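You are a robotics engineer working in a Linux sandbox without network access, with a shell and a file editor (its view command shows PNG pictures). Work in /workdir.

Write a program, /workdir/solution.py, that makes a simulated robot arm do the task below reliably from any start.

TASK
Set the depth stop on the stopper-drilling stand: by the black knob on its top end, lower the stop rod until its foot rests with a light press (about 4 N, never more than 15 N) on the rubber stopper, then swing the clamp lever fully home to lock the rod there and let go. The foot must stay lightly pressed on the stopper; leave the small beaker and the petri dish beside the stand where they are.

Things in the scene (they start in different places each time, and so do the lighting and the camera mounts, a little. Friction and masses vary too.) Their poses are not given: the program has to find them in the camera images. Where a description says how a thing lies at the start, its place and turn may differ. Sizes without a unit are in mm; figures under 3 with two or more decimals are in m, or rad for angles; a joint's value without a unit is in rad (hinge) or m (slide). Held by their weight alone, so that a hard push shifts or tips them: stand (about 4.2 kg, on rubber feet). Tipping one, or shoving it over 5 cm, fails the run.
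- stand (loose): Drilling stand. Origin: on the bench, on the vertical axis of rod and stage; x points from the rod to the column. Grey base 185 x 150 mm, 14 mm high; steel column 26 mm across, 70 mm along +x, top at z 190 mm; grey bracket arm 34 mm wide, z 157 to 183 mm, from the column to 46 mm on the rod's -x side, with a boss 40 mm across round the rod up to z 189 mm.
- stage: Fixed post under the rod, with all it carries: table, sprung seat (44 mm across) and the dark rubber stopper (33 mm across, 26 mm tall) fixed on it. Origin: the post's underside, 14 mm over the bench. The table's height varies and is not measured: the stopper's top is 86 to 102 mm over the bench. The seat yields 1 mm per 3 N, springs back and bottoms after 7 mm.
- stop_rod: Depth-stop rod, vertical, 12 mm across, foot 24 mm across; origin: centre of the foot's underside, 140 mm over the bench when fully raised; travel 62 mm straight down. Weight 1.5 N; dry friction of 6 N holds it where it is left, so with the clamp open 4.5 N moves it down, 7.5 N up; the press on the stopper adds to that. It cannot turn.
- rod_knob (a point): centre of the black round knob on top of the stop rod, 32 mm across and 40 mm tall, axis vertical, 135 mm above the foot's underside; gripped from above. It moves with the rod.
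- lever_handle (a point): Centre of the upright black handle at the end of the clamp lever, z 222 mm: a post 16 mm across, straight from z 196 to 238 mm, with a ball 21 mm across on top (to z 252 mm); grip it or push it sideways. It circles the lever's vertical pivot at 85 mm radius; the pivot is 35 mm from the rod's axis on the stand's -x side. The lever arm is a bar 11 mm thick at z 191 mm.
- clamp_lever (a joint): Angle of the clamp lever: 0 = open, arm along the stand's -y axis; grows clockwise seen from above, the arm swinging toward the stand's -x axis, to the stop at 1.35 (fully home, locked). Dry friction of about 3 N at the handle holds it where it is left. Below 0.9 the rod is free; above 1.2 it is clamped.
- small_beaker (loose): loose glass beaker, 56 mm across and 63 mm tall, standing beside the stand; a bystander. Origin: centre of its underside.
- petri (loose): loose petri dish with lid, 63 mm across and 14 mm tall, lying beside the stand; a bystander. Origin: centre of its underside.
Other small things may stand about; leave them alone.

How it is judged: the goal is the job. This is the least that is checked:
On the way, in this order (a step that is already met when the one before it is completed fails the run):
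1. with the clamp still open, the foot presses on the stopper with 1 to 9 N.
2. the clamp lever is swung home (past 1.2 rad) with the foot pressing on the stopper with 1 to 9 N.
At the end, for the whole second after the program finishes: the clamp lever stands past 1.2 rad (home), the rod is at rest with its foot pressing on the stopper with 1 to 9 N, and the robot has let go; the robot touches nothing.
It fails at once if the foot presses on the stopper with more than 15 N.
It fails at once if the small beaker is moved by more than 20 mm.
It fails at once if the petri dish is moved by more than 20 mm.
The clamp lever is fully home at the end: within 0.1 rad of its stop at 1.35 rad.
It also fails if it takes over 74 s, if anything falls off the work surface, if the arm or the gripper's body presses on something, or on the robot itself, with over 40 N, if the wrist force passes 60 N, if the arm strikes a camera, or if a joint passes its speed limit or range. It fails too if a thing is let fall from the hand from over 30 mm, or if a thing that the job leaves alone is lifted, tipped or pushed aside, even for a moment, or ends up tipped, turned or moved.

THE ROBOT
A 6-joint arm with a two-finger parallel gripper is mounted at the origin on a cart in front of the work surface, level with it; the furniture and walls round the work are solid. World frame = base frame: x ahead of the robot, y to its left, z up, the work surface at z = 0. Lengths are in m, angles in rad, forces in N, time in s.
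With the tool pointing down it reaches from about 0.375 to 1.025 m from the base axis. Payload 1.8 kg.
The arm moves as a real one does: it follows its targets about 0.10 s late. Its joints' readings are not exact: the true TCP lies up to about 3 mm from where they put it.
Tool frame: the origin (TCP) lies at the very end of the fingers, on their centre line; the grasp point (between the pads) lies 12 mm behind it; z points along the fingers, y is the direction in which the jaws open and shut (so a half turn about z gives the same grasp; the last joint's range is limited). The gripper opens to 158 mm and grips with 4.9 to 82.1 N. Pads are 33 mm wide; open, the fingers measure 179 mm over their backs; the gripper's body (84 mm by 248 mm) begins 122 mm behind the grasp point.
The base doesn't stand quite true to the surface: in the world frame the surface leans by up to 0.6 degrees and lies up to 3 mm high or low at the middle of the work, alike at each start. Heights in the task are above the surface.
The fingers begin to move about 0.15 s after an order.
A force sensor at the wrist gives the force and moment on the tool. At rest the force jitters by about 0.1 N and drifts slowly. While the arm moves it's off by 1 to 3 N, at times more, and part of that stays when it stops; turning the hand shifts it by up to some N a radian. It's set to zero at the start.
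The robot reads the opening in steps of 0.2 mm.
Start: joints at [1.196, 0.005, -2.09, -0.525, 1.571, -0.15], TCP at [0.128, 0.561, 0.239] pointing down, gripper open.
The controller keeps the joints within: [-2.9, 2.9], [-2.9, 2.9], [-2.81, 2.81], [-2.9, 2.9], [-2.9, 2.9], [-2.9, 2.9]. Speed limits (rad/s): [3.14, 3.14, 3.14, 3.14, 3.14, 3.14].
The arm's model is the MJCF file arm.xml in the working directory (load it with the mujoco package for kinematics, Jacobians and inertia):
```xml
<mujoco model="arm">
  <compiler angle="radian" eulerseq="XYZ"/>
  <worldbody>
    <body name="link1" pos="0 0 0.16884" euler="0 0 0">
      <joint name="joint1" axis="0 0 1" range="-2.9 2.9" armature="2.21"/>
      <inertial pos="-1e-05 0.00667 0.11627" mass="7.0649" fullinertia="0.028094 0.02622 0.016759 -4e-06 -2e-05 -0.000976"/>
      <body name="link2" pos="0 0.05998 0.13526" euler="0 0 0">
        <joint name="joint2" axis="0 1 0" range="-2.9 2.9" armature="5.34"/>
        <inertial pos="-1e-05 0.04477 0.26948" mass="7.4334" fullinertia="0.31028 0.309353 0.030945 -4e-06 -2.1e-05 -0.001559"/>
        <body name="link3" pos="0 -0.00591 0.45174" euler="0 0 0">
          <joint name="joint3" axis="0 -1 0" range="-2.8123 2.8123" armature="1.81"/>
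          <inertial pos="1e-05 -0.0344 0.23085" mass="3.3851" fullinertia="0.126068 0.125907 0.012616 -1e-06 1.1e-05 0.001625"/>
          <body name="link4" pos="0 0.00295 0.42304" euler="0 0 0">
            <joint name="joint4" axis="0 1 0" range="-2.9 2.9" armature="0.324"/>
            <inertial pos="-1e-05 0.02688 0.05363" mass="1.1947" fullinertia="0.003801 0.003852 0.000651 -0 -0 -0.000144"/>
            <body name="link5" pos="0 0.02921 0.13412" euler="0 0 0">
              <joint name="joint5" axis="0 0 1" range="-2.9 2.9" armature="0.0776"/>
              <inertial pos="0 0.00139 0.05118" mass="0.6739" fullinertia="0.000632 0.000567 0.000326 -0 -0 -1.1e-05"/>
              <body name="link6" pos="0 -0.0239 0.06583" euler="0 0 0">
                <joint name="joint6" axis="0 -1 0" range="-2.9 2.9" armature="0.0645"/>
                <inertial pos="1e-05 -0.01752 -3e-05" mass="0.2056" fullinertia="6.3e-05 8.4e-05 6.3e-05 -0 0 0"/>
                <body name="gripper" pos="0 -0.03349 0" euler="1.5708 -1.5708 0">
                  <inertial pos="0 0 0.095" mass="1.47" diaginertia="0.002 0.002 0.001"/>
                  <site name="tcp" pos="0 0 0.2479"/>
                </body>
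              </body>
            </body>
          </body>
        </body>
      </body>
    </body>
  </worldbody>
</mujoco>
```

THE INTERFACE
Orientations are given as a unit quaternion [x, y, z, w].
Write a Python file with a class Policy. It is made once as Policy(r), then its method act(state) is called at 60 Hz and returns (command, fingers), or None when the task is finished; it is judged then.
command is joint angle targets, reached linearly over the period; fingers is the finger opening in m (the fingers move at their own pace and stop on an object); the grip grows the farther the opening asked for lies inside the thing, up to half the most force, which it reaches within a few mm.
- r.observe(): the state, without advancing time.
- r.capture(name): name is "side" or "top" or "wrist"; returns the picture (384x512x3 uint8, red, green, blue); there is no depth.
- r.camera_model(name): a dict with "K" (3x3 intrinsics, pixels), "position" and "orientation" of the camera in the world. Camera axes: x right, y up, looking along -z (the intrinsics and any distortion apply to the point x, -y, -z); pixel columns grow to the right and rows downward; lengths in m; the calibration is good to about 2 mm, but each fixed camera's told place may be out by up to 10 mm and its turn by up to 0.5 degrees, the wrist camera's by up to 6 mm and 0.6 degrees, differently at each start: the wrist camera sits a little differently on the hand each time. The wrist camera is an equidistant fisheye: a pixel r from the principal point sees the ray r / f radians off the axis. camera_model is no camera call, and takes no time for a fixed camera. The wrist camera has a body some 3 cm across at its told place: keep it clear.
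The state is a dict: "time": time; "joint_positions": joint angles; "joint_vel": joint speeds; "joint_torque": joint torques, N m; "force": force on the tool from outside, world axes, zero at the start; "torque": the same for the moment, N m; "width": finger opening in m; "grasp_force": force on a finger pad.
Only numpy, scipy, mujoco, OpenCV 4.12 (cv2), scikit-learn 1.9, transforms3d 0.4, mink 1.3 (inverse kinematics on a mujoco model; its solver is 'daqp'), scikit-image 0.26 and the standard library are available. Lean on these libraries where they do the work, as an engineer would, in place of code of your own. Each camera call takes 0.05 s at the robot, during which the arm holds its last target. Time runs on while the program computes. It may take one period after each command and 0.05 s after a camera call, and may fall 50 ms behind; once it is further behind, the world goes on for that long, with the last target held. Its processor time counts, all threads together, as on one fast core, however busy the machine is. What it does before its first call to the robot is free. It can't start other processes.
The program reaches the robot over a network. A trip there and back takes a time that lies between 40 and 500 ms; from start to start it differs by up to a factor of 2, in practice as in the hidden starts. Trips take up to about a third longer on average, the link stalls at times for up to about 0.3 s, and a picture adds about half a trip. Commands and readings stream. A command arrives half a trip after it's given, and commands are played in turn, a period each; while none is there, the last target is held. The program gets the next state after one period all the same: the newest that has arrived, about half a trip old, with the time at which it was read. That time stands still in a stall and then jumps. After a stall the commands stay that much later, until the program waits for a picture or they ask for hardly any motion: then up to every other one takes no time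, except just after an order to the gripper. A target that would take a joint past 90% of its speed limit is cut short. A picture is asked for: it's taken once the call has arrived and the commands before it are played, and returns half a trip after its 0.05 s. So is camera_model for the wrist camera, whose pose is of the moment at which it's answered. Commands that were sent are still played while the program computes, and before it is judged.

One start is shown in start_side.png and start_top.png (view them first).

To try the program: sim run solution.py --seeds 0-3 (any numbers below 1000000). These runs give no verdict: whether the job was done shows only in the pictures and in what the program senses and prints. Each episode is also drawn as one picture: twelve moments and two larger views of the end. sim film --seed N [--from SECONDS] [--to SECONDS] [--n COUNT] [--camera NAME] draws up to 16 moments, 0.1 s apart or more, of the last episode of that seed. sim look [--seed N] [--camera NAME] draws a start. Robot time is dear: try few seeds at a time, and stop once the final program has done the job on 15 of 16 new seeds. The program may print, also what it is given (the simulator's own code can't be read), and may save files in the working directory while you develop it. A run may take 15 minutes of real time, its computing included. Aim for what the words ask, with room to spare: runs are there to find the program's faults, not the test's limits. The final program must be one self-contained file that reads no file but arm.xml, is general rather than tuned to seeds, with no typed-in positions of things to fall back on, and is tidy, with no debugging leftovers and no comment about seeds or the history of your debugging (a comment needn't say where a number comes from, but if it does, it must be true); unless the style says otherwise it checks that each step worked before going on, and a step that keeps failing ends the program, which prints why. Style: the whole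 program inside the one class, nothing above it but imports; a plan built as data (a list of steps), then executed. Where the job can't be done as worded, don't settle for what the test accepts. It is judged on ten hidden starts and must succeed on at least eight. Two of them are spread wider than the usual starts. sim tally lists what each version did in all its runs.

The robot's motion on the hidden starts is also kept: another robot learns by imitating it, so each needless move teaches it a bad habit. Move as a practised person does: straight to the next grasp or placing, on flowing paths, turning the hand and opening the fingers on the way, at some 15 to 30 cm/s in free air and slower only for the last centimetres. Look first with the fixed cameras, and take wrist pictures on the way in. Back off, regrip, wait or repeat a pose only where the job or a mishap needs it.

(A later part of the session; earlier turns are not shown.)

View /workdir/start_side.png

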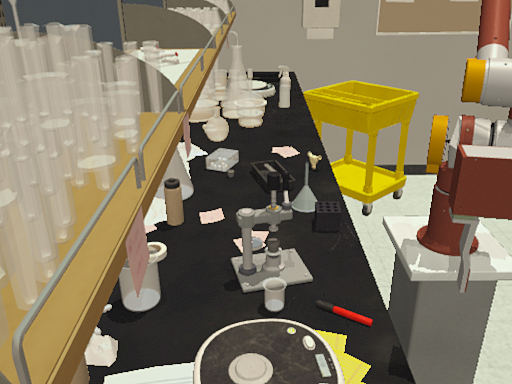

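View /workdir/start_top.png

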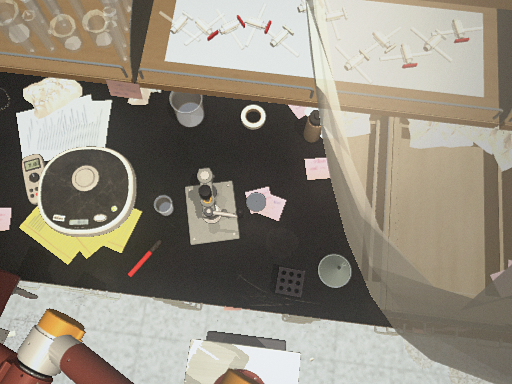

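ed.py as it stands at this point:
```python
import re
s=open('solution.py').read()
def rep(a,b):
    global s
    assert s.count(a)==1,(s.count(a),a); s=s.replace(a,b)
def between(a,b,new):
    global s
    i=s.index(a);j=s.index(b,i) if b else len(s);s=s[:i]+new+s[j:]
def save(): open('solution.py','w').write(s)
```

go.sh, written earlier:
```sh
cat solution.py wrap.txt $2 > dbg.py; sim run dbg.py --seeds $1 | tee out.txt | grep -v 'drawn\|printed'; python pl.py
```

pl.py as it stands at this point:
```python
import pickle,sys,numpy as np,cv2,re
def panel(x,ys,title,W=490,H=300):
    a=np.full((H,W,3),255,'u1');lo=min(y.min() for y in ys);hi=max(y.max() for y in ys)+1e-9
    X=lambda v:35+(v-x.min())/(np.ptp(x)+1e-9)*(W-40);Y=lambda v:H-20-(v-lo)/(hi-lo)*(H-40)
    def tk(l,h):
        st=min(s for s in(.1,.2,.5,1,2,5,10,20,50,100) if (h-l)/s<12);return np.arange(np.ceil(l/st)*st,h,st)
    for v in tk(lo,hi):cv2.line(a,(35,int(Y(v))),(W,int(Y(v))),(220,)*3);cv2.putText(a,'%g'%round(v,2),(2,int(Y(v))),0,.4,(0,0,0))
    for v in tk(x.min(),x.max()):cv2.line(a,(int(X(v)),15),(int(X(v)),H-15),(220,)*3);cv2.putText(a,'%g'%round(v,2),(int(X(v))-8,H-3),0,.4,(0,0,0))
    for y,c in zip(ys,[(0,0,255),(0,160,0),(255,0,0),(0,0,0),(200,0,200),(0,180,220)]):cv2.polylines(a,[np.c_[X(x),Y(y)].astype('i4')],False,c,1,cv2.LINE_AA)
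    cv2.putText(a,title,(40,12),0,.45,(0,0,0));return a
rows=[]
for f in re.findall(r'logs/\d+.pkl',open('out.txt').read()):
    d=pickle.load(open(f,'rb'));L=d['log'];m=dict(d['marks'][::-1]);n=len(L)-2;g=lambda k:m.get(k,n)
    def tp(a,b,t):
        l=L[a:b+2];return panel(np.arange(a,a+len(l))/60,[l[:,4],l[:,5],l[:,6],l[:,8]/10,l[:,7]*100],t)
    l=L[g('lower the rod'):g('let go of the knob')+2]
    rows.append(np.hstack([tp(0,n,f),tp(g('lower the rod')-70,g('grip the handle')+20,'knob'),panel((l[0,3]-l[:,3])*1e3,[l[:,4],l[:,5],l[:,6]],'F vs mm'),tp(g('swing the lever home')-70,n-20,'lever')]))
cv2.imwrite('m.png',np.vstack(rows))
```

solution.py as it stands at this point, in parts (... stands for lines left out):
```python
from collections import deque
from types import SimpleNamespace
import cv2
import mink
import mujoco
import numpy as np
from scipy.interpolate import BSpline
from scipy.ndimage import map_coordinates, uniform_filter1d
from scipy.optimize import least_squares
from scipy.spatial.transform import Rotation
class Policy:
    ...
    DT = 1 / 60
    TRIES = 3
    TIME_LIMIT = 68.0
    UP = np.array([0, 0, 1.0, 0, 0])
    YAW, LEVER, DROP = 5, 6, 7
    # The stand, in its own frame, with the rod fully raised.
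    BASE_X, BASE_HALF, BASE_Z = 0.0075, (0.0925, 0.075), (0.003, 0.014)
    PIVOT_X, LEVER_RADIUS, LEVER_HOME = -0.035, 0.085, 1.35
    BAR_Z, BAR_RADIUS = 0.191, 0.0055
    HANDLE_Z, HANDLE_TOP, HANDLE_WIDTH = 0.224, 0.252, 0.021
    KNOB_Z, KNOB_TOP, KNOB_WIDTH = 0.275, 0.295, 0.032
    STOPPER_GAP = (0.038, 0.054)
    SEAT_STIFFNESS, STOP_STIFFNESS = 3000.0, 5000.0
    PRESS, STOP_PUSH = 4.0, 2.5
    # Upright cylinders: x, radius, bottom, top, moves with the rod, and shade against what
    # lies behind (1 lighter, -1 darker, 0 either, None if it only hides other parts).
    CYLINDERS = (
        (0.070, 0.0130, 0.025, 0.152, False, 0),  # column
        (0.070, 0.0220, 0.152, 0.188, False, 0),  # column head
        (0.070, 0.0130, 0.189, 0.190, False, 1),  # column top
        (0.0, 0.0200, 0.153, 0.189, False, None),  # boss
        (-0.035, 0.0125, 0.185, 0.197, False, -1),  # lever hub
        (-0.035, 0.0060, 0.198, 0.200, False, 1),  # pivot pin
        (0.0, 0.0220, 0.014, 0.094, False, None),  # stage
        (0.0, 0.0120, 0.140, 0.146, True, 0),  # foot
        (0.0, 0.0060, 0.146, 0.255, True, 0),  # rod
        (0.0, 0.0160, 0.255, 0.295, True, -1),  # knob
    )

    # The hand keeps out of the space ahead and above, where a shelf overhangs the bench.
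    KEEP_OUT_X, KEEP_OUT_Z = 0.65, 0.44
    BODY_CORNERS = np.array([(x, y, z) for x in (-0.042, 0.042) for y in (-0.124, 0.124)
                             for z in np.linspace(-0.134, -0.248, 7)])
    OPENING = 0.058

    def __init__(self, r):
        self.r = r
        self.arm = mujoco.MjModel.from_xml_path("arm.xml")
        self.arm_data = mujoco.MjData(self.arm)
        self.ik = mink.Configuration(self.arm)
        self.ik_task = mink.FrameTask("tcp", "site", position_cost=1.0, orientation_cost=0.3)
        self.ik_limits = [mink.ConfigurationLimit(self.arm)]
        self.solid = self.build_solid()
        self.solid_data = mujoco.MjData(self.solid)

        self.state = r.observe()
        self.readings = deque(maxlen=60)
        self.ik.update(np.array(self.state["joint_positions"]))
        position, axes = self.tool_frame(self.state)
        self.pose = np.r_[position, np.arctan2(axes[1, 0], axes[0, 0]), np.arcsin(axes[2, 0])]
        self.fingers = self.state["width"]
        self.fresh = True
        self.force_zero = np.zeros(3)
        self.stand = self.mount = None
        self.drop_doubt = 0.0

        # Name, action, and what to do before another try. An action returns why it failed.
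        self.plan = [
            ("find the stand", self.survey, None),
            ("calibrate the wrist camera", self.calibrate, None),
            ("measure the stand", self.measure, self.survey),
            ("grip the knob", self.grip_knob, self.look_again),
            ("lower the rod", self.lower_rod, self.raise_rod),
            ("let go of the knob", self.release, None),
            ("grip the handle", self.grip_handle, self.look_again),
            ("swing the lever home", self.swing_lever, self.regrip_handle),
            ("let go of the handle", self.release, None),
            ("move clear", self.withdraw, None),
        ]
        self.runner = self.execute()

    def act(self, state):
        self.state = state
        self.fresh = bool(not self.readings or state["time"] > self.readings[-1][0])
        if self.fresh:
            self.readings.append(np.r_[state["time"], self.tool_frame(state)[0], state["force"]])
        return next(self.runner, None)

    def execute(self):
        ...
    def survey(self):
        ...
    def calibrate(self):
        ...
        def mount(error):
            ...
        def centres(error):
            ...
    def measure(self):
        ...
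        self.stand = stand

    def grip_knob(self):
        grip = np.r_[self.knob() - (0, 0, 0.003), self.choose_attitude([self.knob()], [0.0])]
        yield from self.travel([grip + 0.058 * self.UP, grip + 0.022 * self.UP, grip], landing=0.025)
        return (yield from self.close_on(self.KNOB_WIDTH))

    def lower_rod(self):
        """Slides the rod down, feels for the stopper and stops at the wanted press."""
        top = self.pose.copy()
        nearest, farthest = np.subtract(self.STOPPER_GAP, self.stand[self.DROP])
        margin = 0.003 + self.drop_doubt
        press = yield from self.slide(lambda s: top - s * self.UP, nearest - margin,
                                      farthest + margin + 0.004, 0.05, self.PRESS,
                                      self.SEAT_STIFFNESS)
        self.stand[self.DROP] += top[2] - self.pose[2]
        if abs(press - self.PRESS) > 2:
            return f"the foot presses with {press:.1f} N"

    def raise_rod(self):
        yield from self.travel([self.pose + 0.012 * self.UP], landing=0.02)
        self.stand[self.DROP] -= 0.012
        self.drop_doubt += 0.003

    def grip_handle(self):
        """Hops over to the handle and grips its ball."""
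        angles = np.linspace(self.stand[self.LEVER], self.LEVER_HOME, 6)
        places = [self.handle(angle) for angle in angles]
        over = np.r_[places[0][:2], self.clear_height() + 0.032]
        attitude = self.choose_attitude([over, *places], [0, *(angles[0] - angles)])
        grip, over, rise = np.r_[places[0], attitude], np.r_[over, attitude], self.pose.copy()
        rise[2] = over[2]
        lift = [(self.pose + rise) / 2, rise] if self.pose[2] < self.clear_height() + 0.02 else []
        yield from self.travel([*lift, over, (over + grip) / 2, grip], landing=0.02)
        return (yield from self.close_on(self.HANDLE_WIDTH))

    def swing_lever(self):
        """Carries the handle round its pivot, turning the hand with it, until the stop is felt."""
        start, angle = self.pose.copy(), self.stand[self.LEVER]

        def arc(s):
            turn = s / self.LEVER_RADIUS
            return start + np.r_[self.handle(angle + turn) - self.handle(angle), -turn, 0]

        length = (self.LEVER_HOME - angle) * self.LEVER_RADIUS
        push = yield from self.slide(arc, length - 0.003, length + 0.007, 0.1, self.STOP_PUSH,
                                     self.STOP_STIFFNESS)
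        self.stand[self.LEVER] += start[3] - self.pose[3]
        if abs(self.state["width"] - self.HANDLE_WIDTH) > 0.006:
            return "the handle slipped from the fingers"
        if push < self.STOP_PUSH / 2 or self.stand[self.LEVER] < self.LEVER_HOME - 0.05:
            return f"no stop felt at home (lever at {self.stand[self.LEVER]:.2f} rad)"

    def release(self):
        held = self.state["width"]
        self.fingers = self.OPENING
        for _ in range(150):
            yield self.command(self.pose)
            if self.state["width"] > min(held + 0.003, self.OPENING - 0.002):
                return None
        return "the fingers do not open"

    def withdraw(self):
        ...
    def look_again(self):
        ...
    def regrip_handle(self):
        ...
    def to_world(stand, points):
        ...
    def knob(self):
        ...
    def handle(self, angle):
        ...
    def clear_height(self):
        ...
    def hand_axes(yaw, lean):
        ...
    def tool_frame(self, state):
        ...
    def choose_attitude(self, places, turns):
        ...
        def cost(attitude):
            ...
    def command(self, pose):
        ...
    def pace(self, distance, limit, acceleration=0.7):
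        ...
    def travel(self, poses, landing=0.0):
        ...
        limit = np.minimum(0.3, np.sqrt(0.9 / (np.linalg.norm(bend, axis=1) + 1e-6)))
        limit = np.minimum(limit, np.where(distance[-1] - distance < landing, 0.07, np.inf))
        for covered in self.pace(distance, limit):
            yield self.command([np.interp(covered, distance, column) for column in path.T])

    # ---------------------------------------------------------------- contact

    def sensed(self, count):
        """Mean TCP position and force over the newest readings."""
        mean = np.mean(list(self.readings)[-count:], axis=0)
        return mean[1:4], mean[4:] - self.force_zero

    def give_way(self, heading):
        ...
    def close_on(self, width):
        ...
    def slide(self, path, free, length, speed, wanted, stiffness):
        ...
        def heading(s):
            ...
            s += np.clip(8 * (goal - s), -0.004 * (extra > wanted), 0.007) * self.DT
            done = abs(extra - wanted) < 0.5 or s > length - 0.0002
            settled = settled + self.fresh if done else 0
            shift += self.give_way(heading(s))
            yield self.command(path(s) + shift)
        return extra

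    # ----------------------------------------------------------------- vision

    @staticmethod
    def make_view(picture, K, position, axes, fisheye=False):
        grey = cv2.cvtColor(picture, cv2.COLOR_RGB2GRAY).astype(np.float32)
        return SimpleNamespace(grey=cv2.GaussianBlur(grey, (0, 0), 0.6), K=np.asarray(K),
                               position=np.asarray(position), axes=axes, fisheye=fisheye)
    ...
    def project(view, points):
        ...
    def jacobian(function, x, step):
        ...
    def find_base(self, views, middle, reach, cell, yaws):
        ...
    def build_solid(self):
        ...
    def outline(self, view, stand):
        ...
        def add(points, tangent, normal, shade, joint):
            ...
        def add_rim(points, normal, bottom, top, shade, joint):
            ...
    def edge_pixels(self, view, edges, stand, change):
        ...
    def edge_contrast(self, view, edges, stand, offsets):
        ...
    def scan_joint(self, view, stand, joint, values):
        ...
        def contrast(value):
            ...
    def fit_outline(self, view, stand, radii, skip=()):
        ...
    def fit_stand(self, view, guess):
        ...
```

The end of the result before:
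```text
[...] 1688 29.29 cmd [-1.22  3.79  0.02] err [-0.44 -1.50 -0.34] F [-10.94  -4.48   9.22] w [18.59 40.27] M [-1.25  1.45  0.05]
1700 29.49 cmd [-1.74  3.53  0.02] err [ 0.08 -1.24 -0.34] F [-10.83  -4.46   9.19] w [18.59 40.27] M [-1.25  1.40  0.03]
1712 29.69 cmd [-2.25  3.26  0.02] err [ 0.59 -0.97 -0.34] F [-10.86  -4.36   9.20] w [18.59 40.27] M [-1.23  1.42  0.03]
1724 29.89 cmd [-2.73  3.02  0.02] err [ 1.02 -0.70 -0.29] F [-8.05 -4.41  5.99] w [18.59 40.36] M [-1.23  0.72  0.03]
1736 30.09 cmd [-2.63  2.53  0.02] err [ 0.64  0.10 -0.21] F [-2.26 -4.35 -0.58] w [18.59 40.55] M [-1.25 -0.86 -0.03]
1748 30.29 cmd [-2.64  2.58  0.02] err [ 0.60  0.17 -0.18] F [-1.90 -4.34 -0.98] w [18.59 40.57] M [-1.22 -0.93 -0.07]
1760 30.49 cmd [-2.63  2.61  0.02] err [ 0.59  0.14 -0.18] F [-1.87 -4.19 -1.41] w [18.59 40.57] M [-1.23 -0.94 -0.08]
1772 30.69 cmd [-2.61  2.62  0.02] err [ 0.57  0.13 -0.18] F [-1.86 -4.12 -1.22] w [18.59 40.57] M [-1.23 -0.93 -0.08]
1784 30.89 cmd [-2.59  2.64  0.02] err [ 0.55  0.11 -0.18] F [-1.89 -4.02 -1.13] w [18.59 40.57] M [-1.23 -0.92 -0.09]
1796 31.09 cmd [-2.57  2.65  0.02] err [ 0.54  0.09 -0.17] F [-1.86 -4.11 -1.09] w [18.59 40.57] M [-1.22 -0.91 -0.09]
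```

```bash
cd /workdir; cat > e2.py <<'E'
from ed import *
between('    def lower_rod','    def raise_rod','''    def lower_rod(self):
        """Slides the rod down, feels for the stopper and stops at the wanted press."""
        top = self.pose.copy()
        nearest, farthest = np.subtract(self.STOPPER_GAP, self.stand[self.DROP])
        margin = 0.003 + self.drop_doubt
        moved, press = yield from self.slide(
            lambda s: top - s * self.UP, nearest - margin, farthest + margin + 0.004,
            speed=0.05, wanted=self.PRESS, slack=0.0008)
        self.stand[self.DROP] += moved
        if abs(press - self.PRESS) > 2.5:
            return f"the foot presses with {press:.1f} N"

''')
between('        push = yield from self.slide','    def release','''        moved, push = yield from self.slide(arc, length - 0.004, length + 0.01,
                                            speed=0.1, wanted=self.STOP_PUSH, slack=0.0025)
        self.stand[self.LEVER] += moved / self.LEVER_RADIUS
        if self.state["grasp_force"] < 1:
            return "the handle slipped from the fingers"
        if push < self.STOP_PUSH / 2 or self.stand[self.LEVER] < self.LEVER_HOME - 0.06:
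            return f"no stop felt at home (lever at {self.stand[self.LEVER]:.2f} rad)"

''')
between('    def sensed','    # ----------------------------------------------------------------- vision','''    def sensed(self):
        """TCP position, force on the fingers and twist about the vertical, lightly averaged.

        The level force is worked out from the wrist moment, which drifts far less than the
        force reading when the hand moves or turns.
        """
        mean = np.mean(list(self.readings)[-3:], axis=0)
        _, _, fz, mx, my, mz = mean[4:] - self.wrench_zero
        x, y, z = self.SENSOR_TO_PADS * self.hand_axes(*self.pose[3:])[:, 2]
        fx, fy = (my + x * fz) / z, (y * fz - mx) / z
        return mean[1:4], np.array([fx, fy, fz]), mz - (x * fy - y * fx)

    def give_way(self, heading):
        """A period's small level shift that eases the force across the heading."""
        force = self.sensed()[1] * (1, 1, 0)
        force -= (force @ heading) * heading
        size = np.linalg.norm(force) + 1e-9
        speed = np.clip(0.0005 * (size - 2.0), 0, 0.003)
        return np.r_[force / size * speed * self.DT * self.fresh, 0, 0]

    def close_on(self, width, squeeze):
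        """Closes gently to `squeeze` inside a thing, centring the hand on it; checks the grip."""
        self.fingers = width + 0.006
        for _ in range(120):
            yield self.command(self.pose)
            if self.state["width"] < width + 0.018:
                break
        self.wrench_zero = np.mean(list(self.readings)[-6:], axis=0)[4:]
        held = 0
        for _ in range(150):
            if self.fingers > width - squeeze:
                self.fingers = max(self.fingers - 0.03 * self.DT, width - squeeze)
            elif not held:
                self.fingers -= 0.001 * self.DT
            yield self.command(self.pose + self.give_way(np.zeros(3)))
            held = held + self.fresh if self.state["grasp_force"] > 6 else 0
            if held > 4:
                break
        if not held or abs(self.state["width"] - width) > 0.004:
            return f"the fingers closed to {self.state['width'] * 1000:.0f} mm"

    def slide(self, path, free, length, speed, wanted, slack):
        """Drives a held part along path(s) until it meets `wanted` newtons over its friction.

        The first `free` metres are known to be clear. From there the hand creeps, slowing as
        the force builds, and its target leads the newest reading by little more than `slack`,
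        so a slow link only slows the hand. Friction and sensor offset are read while sliding,
        just before the contact. Returns the distance moved and the force reached.
        """
        def tangent(s):
            return (path(s + 1e-4) - path(s)) / 1e-4

        s = pace = extra = 0.0
        shift, track, settled = np.zeros(5), [], 0
        while settled < 12 and self.state["time"] < self.TIME_LIMIT:
            position, force, twist = self.sensed()
            heading, turning = np.split(tangent(s), [3])
            reached = s + (position - self.pose[:3]) @ heading
            resistance = -force @ heading - twist * turning[0]
            if self.fresh:
                track.append((reached, resistance))
                if len(track) > 30 and abs(reached - track[-30][0]) < 0.0001 and s > free:
                    slack += 0.001 * self.DT  # the joints are sticking
            before = [f for at, f in track if max(reached - 0.005, 0.0005) < at < reached - 0.0022]
            extra = resistance - (np.median(before) if before else self.FRICTION)

            missing = wanted - extra
            creep = min(self.CREEP * min(1.2 * missing / wanted, 1),
                        12 * (reached + missing / self.SEAT_STIFFNESS + slack - s))
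            if s < free and extra < wanted + 2:
                braking = np.sqrt(self.CREEP ** 2 + 3 * speed * (free - s))
                pace = min(pace + 4 * speed * self.DT, speed, braking, self.CREEP + 5 * (free - s))
            else:
                pace = max(creep, 0)
            s = min(s + pace * self.DT, length)
            done = s >= length or missing < (0.6 if s >= free else -2)
            settled = settled + self.fresh if done else 0
            shift += self.give_way(heading)
            yield self.command(path(s) + shift)
        return (track[-1][0] if track else 0.0), extra

''')
rep('state["force"]])','state["force"],\n                                       state["torque"]])')
rep("self.force_zero = np.zeros(3)","self.wrench_zero = np.zeros(6)")
rep("deque(maxlen=60)","deque(maxlen=6)")
rep("np.mean(list(self.readings)[-6:], axis=0)","np.mean(self.readings, axis=0)")
rep("SEAT_STIFFNESS, STOP_STIFFNESS = 3000.0, 5000.0","SEAT_STIFFNESS, FRICTION = 3000.0, 4.5")
rep("    OPENING = 0.058\n","    OPENING, SENSOR_TO_PADS, CREEP = 0.058, 0.235, 0.006\n")
rep("close_on(self.KNOB_WIDTH)","close_on(self.KNOB_WIDTH, squeeze=0.005)")
rep("close_on(self.HANDLE_WIDTH)","close_on(self.HANDLE_WIDTH, squeeze=0.0018)")
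save()
w=open('wrap.txt').read()
w=w.replace("'slide %.2fN'%e","'slide %.2fN'%e[1]").replace("(s.stand[7]+p[2]-s.pose[2],s.stand[6]+p[3]-s.pose[3]),'w',s.state['width']","(s.stand[7]+p[2]-s.pose[2],s.stand[6]+e[0]/.085*(k['speed']>.06)),'w %.4f %.0f'%(s.state['width'],s.state['grasp_force'])").replace("def slide(s,*a)","def slide(s,*a,**k)").replace("slide(*a)","slide(*a,**k)").replace("st['joint_positions']])","st['joint_positions'],s.sensed()[1],s.sensed()[2]])")
open('wrap.txt','w').write(w)
p=open('pl.py').read()
p=p[:p.index("    def tp")]+'''    def tp(a,b,t):
        l=L[a:b+2];return panel(np.arange(a,a+len(l))/60,[l[:,24],l[:,25],l[:,26],l[:,8]/10,l[:,7]*100,l[:,27]/.085],t,390)
    l=L[g('lower the rod'):g('let go of the knob')+12];k=L[g('swing the lever home'):g('let go of the handle')+12]
    st=d['fits'][1][2];pv=st[:2]-.035*np.array([np.cos(st[5]),np.sin(st[5])])+.22*np.array([st[4],-st[3]]);r=k[:,1:3]-pv;r/=np.linalg.norm(r,axis=1)[:,None]
    ang=st[5]-np.arctan2(r[:,0],-r[:,1]);res=r[:,0]*k[:,25]-r[:,1]*k[:,24]+k[:,27]/.085
    rows.append(np.hstack([tp(0,n,f),tp(g('lower the rod')-70,g('grip the handle')+20,'knob'),panel((l[0,3]-l[:,3])*1e3,[l[:,24],l[:,25],l[:,26]],'F vs mm',390),tp(g('swing the lever home')-70,n-20,'lever'),panel(ang*85,[res],'resist vs mm (home 114.75)',390)]))
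cv2.imwrite('m.png',np.vstack(rows))
'''
open('pl.py','w').write(p)
E
python e2.py; sh go.sh 0-2
```

View /workdir/m.png

```text
seed 0: ran (20.75 s, 0.2 s of it while the program computed)
  peaks (forces smoothed over 0.04 s; joint_speed as a share of its limit): {'wrist_N': 9.26, 'joint_speed': 0.43}
    fit [0.5583, 0.0403, -0.0068, 0.0027, -0.0013, 0.104, 0.2256, 0.0003] [170.  32.  53.]
    fit [0.5607, 0.0376, -0.0005, 0.0133, -0.0083, 0.0915, 0.2266, 0.0041] [125.  31.  29.]
    slide 4.52N t 5.7-8.2 att [0.   0.06] drop 0.0416 lever 0.227 w 0.0313 41
    slide 2.34N t 11.2-18.4 att [0. 0.] drop 0.0407 lever 1.365 w 0.0193 17
    Depth stop set and locked.
    logs/4048.pkl
seed 1: ran (31.07 s, 0.22 s of it while the program computed)
  peaks (forces smoothed over 0.04 s; joint_speed as a share of its limit): {'wrist_N': 9.91, 'joint_speed': 0.41}
    fit [0.5001, 0.109, 0.0007, 0.0037, -0.0051, 0.1927, 0.0829, 0.0116] [191.  32.  57.]
    fit [0.5043, 0.1165, -0.002, 0.0069, -0.009, 0.2062, 0.101, 0.015] [130.  22.  39.]
    slide 4.53N t 5.5-9.2 att [0. 0.] drop 0.0500 lever 0.101 w 0.0313 41
    slide 2.32N t 12.2-28.7 att [0. 0.] drop 0.0497 lever 1.366 w 0.0193 14
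    Depth stop set and locked.
    logs/3939.pkl
seed 2: ran (31.53 s, 0.2 s of it while the program computed)
  peaks (forces smoothed over 0.04 s; joint_speed as a share of its limit): {'wrist_N': 12.63, 'joint_speed': 0.5}
    fit [0.5148, -0.0919, -0.0094, 0.0035, -0.0038, -0.4858, 0.1468, 0.0096] [182.  36.  50.]
    fit [0.5042, -0.099, -0.0014, 0.0096, -0.0053, -0.4888, 0.1309, 0.0119] [128.  25.  17.]
    slide 4.24N t 5.8-9.2 att [0. 0.] drop 0.0480 lever 0.131 w 0.0313 41
    slide 2.27N t 12.1-29.2 att [0. 0.] drop 0.0472 lever 1.365 w 0.0195 19
    Depth stop set and locked.
    logs/3984.pkl
3 run
```

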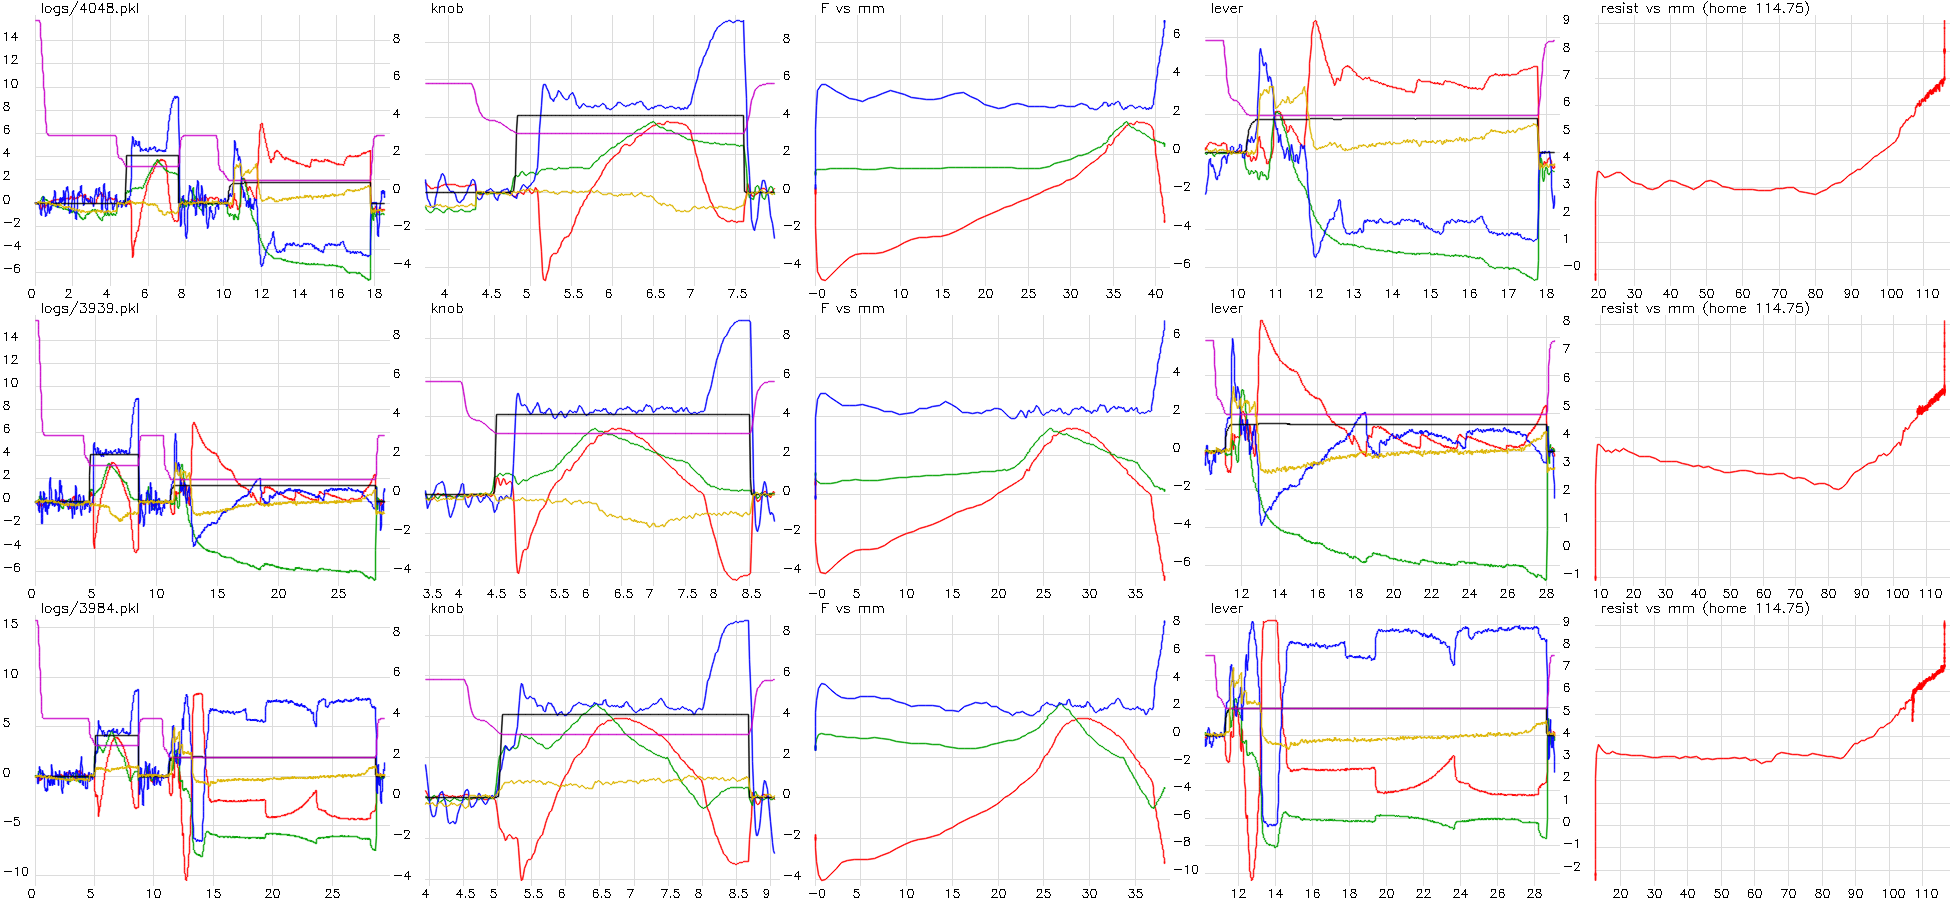

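```bash
cd /workdir; cat > tab2.py <<'E'
import pickle,sys,numpy as np
np.set_printoptions(precision=2,suppress=True,linewidth=170,floatmode='fixed')
d=pickle.load(open('logs/%s.pkl'%sys.argv[1],'rb'));L=d['log'];m=dict(d['marks']);k=L[m['swing the lever home']:m['let go of the handle']+25]
st=d['fits'][1][2];pv=st[:2]-.035*np.array([np.cos(st[5]),np.sin(st[5])])+.22*np.array([st[4],-st[3]])
def pol(p):
    r=p-pv;return (st[5]-np.arctan2(r[:,0],-r[:,1]))*85,np.linalg.norm(r,axis=1)*1e3,r/np.linalg.norm(r,axis=1)[:,None]
a,ra,r=pol(k[:,1:3]);c,rc,_=pol(k[:,9:11]);res=r[:,0]*k[:,25]-r[:,1]*k[:,24]+k[:,27]/.085;fr=(r*k[:,24:26]).sum(1)
n=len(k)
for i in sorted(set([*range(48,min(n,180),6),*range(180,n,60),*range(max(n-70,180),n,6)])):
    print(i,np.array([c[i],a[i],c[i]-a[i],res[i]]),'rad',np.array([rc[i],ra[i],fr[i],k[i,26]]),'dq',(k[i,18:24]-k[i-6,18:24])*1e3)
E
python tab2.py 3984; python tab2.py 4048
```

```bash
cd /workdir; grep drawn out.txt; cp $(grep 'seed 0 drawn' out.txt | awk '{print $NF}') m2.png
```

View /workdir/m2.png

```text
48 [81.98 61.83 20.15  2.77] rad [85.69 85.29  0.44  2.91] dq [ 15.78 -19.48 -10.27   9.11  -1.72 134.84]
54 [90.72 71.18 19.55  3.21] rad [85.78 85.34  1.16  2.26] dq [ 18.31 -15.92  -8.10   7.87  -2.21 135.95]
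60 [97.95 80.09 17.86  3.15] rad [85.89 85.39  3.94  4.34] dq [ 19.73 -11.95  -5.73   6.60  -2.33 130.20]
66 [103.61  87.50  16.11   3.28] rad [86.11 85.41  5.86  5.23] dq [ 18.39  -7.26  -3.39   4.12  -2.61 114.43]
72 [107.23  93.58  13.65   3.92] rad [86.37 85.41  8.18  6.62] dq [15.74 -3.98 -1.68  2.76 -1.93 93.36]
78 [109.37  98.15  11.21   4.42] rad [86.69 85.44  9.91  7.39] dq [11.82 -2.04 -0.78  1.63 -0.97 68.08]
84 [110.63 101.17   9.46   4.79] rad [87.00 85.47 10.21  8.21] dq [ 7.50 -1.14 -0.44  0.77 -0.08 43.33]
90 [111.38 103.08   8.30   5.11] rad [87.30 85.53  9.30  7.45] dq [ 4.47 -0.79 -0.40  0.29  0.33 26.27]
96 [111.38 104.26   7.12   5.24] rad [87.59 85.59  7.64  6.42] dq [ 2.59 -0.70 -0.41  0.03  0.46 15.60]
102 [111.38 104.80   6.58   5.30] rad [87.80 85.66  5.35  4.47] dq [ 0.85 -0.69 -0.47 -0.14  0.59  5.68]
108 [111.37 105.04   6.34   5.52] rad [87.88 85.75  2.58  2.55] dq [ 0.02 -0.64 -0.38  0.03  0.68  1.57]
114 [111.38 106.09   5.28   5.65] rad [87.83 85.99 -5.06 -2.65] dq [ 1.56 -1.03 -0.19  1.12  1.26  2.27]
120 [111.38 106.74   4.64   5.71] rad [87.55 86.08 -9.29 -6.19] dq [ 1.41 -0.56 -0.26  0.12  0.24  0.64]
126 [111.38 106.86   4.52   5.77] rad [87.25 86.08 -9.47 -6.25] dq [ 0.55  0.04  0.02 -0.03 -0.31  0.21]
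132 [111.38 106.92   4.46   5.81] rad [86.95 86.09 -9.54 -6.47] dq [ 0.28  0.01  0.01 -0.01 -0.14  0.18]
138 [111.38 106.97   4.41   5.85] rad [86.65 86.09 -9.59 -6.47] dq [ 0.17 -0.00  0.00  0.01 -0.08  0.16]
144 [111.38 107.00   4.38   5.78] rad [86.35 86.09 -9.57 -6.43] dq [ 0.14 -0.00  0.01 -0.00 -0.07  0.15]
150 [111.39 107.03   4.35   5.78] rad [86.05 86.10 -9.60 -6.50] dq [ 0.12  0.01 -0.02 -0.01 -0.05  0.16]
156 [111.39 107.06   4.33   5.87] rad [85.75 86.10 -9.64 -6.51] dq [ 0.11 -0.01  0.01  0.00 -0.05  0.15]
162 [111.39 107.09   4.30   5.91] rad [85.45 86.10 -9.58 -6.44] dq [ 0.10 -0.00  0.00 -0.01 -0.05  0.15]
168 [111.39 107.06   4.33   5.69] rad [85.15 86.04 -7.59 -4.17] dq [ 0.17  0.54  0.30  0.07 -0.25  0.08]
174 [111.39 107.04   4.35   5.26] rad [84.94 86.00 -4.80 -0.81] dq [ 0.22  0.51  0.26  0.08 -0.31  0.14]
180 [111.39 107.03   4.36   4.83] rad [84.86 85.96 -2.42  2.06] dq [ 0.21  0.45  0.24  0.06 -0.27  0.11]
240 [111.53 107.09   4.44   5.90] rad [84.86 85.92  1.35  6.66] dq [ 0.10  0.00 -0.01 -0.03 -0.10  0.62]
300 [112.51 107.96   4.55   6.12] rad [84.86 85.93  1.30  6.50] dq [ 0.23 -0.00  0.00 -0.00 -0.01  1.32]
360 [113.21 108.67   4.54   6.17] rad [84.87 85.95  1.23  6.53] dq [ 0.13  0.01 -0.00  0.01 -0.00  0.71]
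420 [113.61 109.14   4.47   6.23] rad [84.87 85.94  1.11  5.67] dq [ 0.09 -0.01  0.01  0.00 -0.00  0.51]
480 [114.08 109.52   4.56   6.23] rad [84.87 85.95  1.04  5.50] dq [ 0.17 -0.00  0.00 -0.01 -0.00  0.93]
540 [114.54 109.83   4.71   6.29] rad [85.11 85.93  2.75  7.66] dq [ 0.24 -0.00  0.01 -0.00 -0.00  1.38]
600 [115.43 110.71   4.72   6.45] rad [85.25 85.95  2.40  7.40] dq [ 0.21 -0.01  0.00 -0.00 -0.00  1.17]
660 [116.67 111.88   4.79   6.55] rad [85.26 85.99  1.62  7.15] dq [ 0.37 -0.00  0.01 -0.03  0.00  2.05]
720 [118.14 113.31   4.82   6.64] rad [85.27 86.05  0.23  6.42] dq [ 0.36  0.01 -0.00 -0.03  0.01  2.12]
780 [119.19 114.37   4.82   6.90] rad [85.28 86.03  1.72  7.78] dq [ 0.26  0.03  0.00 -0.03 -0.01  1.38]
840 [120.14 115.28   4.86   6.88] rad [85.28 86.03  2.27  7.58] dq [ 0.24  0.03  0.03  0.00 -0.02  1.34]
900 [120.87 116.04   4.84   7.04] rad [85.31 86.05  2.39  7.70] dq [ 0.20  0.03  0.02  0.01 -0.00  1.09]
960 [121.37 116.54   4.83   7.41] rad [85.34 86.05  2.34  7.76] dq [ 0.07  0.03  0.01  0.00 -0.08  0.45]
982 [121.48 116.54   4.94   7.52] rad [85.34 86.05  2.35  7.75] dq [-0.01  0.00 -0.01  0.01  0.01  0.06]
988 [121.56 116.54   5.02   7.66] rad [85.34 86.05  2.34  7.75] dq [ 0.01  0.00 -0.00 -0.01 -0.01  0.77]
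994 [121.62 116.54   5.07   7.78] rad [85.34 86.05  2.34  7.71] dq [-0.00 -0.01  0.01  0.00  0.00  1.01]
1000 [121.67 116.54   5.13   7.93] rad [85.34 86.05  2.32  7.86] dq [ 0.01  0.00  0.01 -0.00 -0.01  0.86]
1006 [121.73 116.55   5.18   8.04] rad [85.34 86.05  2.30  7.85] dq [ 0.01 -0.00 -0.01 -0.00  0.01  0.75]
1012 [121.77 116.56   5.21   8.26] rad [85.34 86.06  2.13  7.66] dq [ 0.28  0.04  0.01 -0.05 -0.32  0.82]
1018 [121.79 116.57   5.21   8.61] rad [85.34 86.07  1.59  7.22] dq [ 0.33  0.00 -0.01 -0.06 -0.37  0.68]
1020 [121.79 116.58   5.21   8.84] rad [85.34 86.08  1.40  7.12] dq [ 0.24  0.01 -0.00 -0.04 -0.25  0.63]
1024 [121.80 116.58   5.22   8.87] rad [85.34 86.08  1.33  7.03] dq [ 0.13  0.03  0.00 -0.01 -0.14  0.40]
1030 [121.82 116.59   5.24   9.03] rad [85.34 86.08  1.28  7.02] dq [ 0.05 -0.01 -0.00 -0.01 -0.05  0.21]
1036 [121.82 116.59   5.24   9.02] rad [85.34 86.08  1.15  6.83] dq [ 0.06 -0.00 -0.01 -0.01 -0.08  0.35]
1042 [121.82 120.49   1.34   3.95] rad [85.34 86.78  0.03  2.47] dq [ 0.47  0.50 -1.08  0.95 12.27  0.66]
1048 [121.82 121.28   0.54   0.92] rad [85.34 87.26  0.25 -0.75] dq [ 1.34  1.55 -0.28  0.39  0.95  0.23]
48 [88.06 67.52 20.53  2.89] rad [84.83 85.23 -2.74  0.78] dq [  8.50 -21.81 -15.80   6.18  -0.40 126.64]
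54 [95.66 77.18 18.48  2.81] rad [84.79 85.07 -1.90 -0.30] dq [ 11.15 -19.67 -13.72   6.12  -0.89 125.72]
60 [101.72  85.70  16.03   3.16] rad [84.77 84.91 -1.14  0.12] dq [ 11.93 -15.63 -10.54   5.22  -0.92 113.17]
66 [105.78  92.63  13.16   3.68] rad [84.76 84.80 -0.79  0.10] dq [ 11.15 -11.31  -7.48   3.88  -0.97  95.44]
72 [108.19  97.97  10.22   4.30] rad [84.76 84.71 -0.23 -0.13] dq [ 9.38 -7.71 -4.96  2.86 -0.77 73.68]
78 [109.62 101.44   8.18   4.62] rad [84.75 84.66  0.26  0.17] dq [ 6.46 -4.46 -2.82  1.77 -0.56 48.74]
84 [110.46 103.63   6.84   5.21] rad [84.75 84.64  0.38  0.34] dq [ 4.12 -2.51 -1.38  1.54 -0.27 30.87]
90 [110.57 105.95   4.62   5.56] rad [84.75 84.70 -1.91 -1.53] dq [ 4.10 -2.31 -0.65  3.00  0.11 20.34]
96 [110.57 107.62   2.95   5.84] rad [84.67 84.77 -4.44 -4.37] dq [ 3.16 -1.69 -0.48  2.04 -0.16 10.09]
102 [110.97 108.10   2.87   5.99] rad [84.51 84.77 -5.05 -5.47] dq [ 1.26 -0.45 -0.18  0.34 -0.49  2.23]
108 [111.23 108.27   2.96   6.08] rad [84.36 84.75 -4.37 -5.08] dq [ 0.72 -0.01 -0.01  0.07 -0.53  2.68]
114 [111.47 108.51   2.95   6.03] rad [84.26 84.73 -3.43 -4.38] dq [ 0.88 -0.05 -0.01  0.12 -0.57  4.42]
120 [111.67 108.69   2.98   6.06] rad [84.20 84.71 -2.70 -3.84] dq [ 0.64 -0.04 -0.01  0.07 -0.40  3.51]
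126 [111.84 108.84   3.00   6.05] rad [84.17 84.69 -2.09 -3.49] dq [ 0.53 -0.03 -0.00  0.08 -0.31  3.19]
132 [112.01 108.95   3.05   6.00] rad [84.17 84.69 -1.55 -3.14] dq [ 0.41 -0.02 -0.00  0.07 -0.27  2.67]
138 [112.22 109.27   2.95   6.11] rad [84.16 84.71 -1.80 -2.49] dq [ 0.68 -0.10  0.18  0.76 -0.14  2.61]
144 [112.44 109.56   2.87   6.16] rad [84.15 84.71 -2.30 -3.60] dq [ 0.46 -0.35 -0.17  0.20  0.13  2.52]
150 [112.70 109.79   2.91   6.23] rad [84.12 84.70 -2.46 -4.21] dq [ 0.44 -0.20 -0.05  0.22  0.02  2.82]
156 [112.94 110.01   2.93   6.19] rad [84.09 84.70 -2.40 -4.23] dq [ 0.49 -0.17 -0.04  0.21 -0.07  3.34]
162 [113.17 110.24   2.93   6.21] rad [84.06 84.69 -2.21 -4.23] dq [ 0.53 -0.15 -0.03  0.19 -0.12  3.37]
168 [113.45 110.45   3.00   6.23] rad [84.05 84.68 -1.96 -4.14] dq [ 0.49 -0.12 -0.04  0.18 -0.12  3.21]
174 [113.67 110.66   3.01   6.28] rad [84.04 84.68 -1.86 -4.17] dq [ 0.49 -0.14 -0.03  0.19 -0.10  3.34]
180 [113.90 110.91   2.99   6.43] rad [84.03 84.69 -1.92 -3.62] dq [ 0.52 -0.29 -0.32 -0.13 -0.06  3.45]
240 [115.81 112.77   3.04   6.64] rad [84.02 84.64 -1.35 -3.54] dq [ 0.34 -0.15 -0.11  0.02 -0.05  2.42]
300 [117.49 114.40   3.09   6.63] rad [84.01 84.63 -1.72 -4.08] dq [ 0.35 -0.15 -0.13 -0.04 -0.03  2.36]
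360 [118.88 115.79   3.09   7.08] rad [83.99 84.61 -1.52 -3.34] dq [ 0.22 -0.09 -0.06  0.01 -0.01  1.57]
389 [118.94 115.85   3.09   7.98] rad [83.93 84.62 -2.10 -4.28] dq [-0.00  0.00 -0.01 -0.00 -0.01  0.04]
395 [118.94 115.86   3.08   8.02] rad [83.92 84.61 -2.09 -4.31] dq [ 0.03 -0.00  0.01  0.00 -0.01  0.02]
401 [118.94 115.86   3.08   8.06] rad [83.90 84.61 -2.09 -4.25] dq [ 0.01  0.00 -0.00 -0.02 -0.02  0.02]
407 [118.98 115.86   3.13   8.05] rad [83.88 84.62 -2.10 -4.17] dq [-0.00  0.01 -0.00  0.01 -0.01  0.02]
413 [119.07 115.86   3.21   8.09] rad [83.86 84.62 -2.10 -4.23] dq [ 0.03  0.00 -0.01  0.00 -0.04  0.21]
419 [119.10 115.87   3.24   8.41] rad [83.84 84.62 -2.21 -4.29] dq [ 0.12  0.00  0.01 -0.02 -0.13  0.74]
420 [119.11 115.87   3.24   8.41] rad [83.84 84.62 -2.22 -4.29] dq [ 0.12  0.01 -0.00 -0.02 -0.14  0.82]
425 [119.15 115.88   3.27   8.56] rad [83.82 84.62 -2.25 -4.47] dq [ 0.12  0.00  0.00 -0.02 -0.15  0.84]
431 [119.20 115.89   3.31   8.75] rad [83.79 84.62 -2.22 -4.48] dq [ 0.09  0.02 -0.01 -0.01 -0.10  0.59]
437 [119.21 115.89   3.32   8.91] rad [83.78 84.62 -2.29 -4.54] dq [ 0.07  0.00  0.00 -0.01 -0.10  0.62]
443 [119.21 115.90   3.31   9.13] rad [83.78 84.61 -2.33 -4.51] dq [ 0.08 -0.01  0.02 -0.00 -0.07  0.44]
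449 [119.21 117.95   1.26   3.43] rad [83.78 83.94  0.08 -1.60] dq [ 0.17 -0.30  0.02  1.08  6.72  1.57]
455 [119.21 118.22   0.99   0.24] rad [83.78 84.35  1.00 -0.06] dq [ 1.33  0.15 -0.02  1.12 -1.69 -0.07]
```

```text
seed 0 drawn, picture: /workdir/pics/film_12_0.png
seed 1 drawn, picture: /workdir/pics/film_12_1.png
seed 2 drawn, picture: /workdir/pics/film_12_2.png
```

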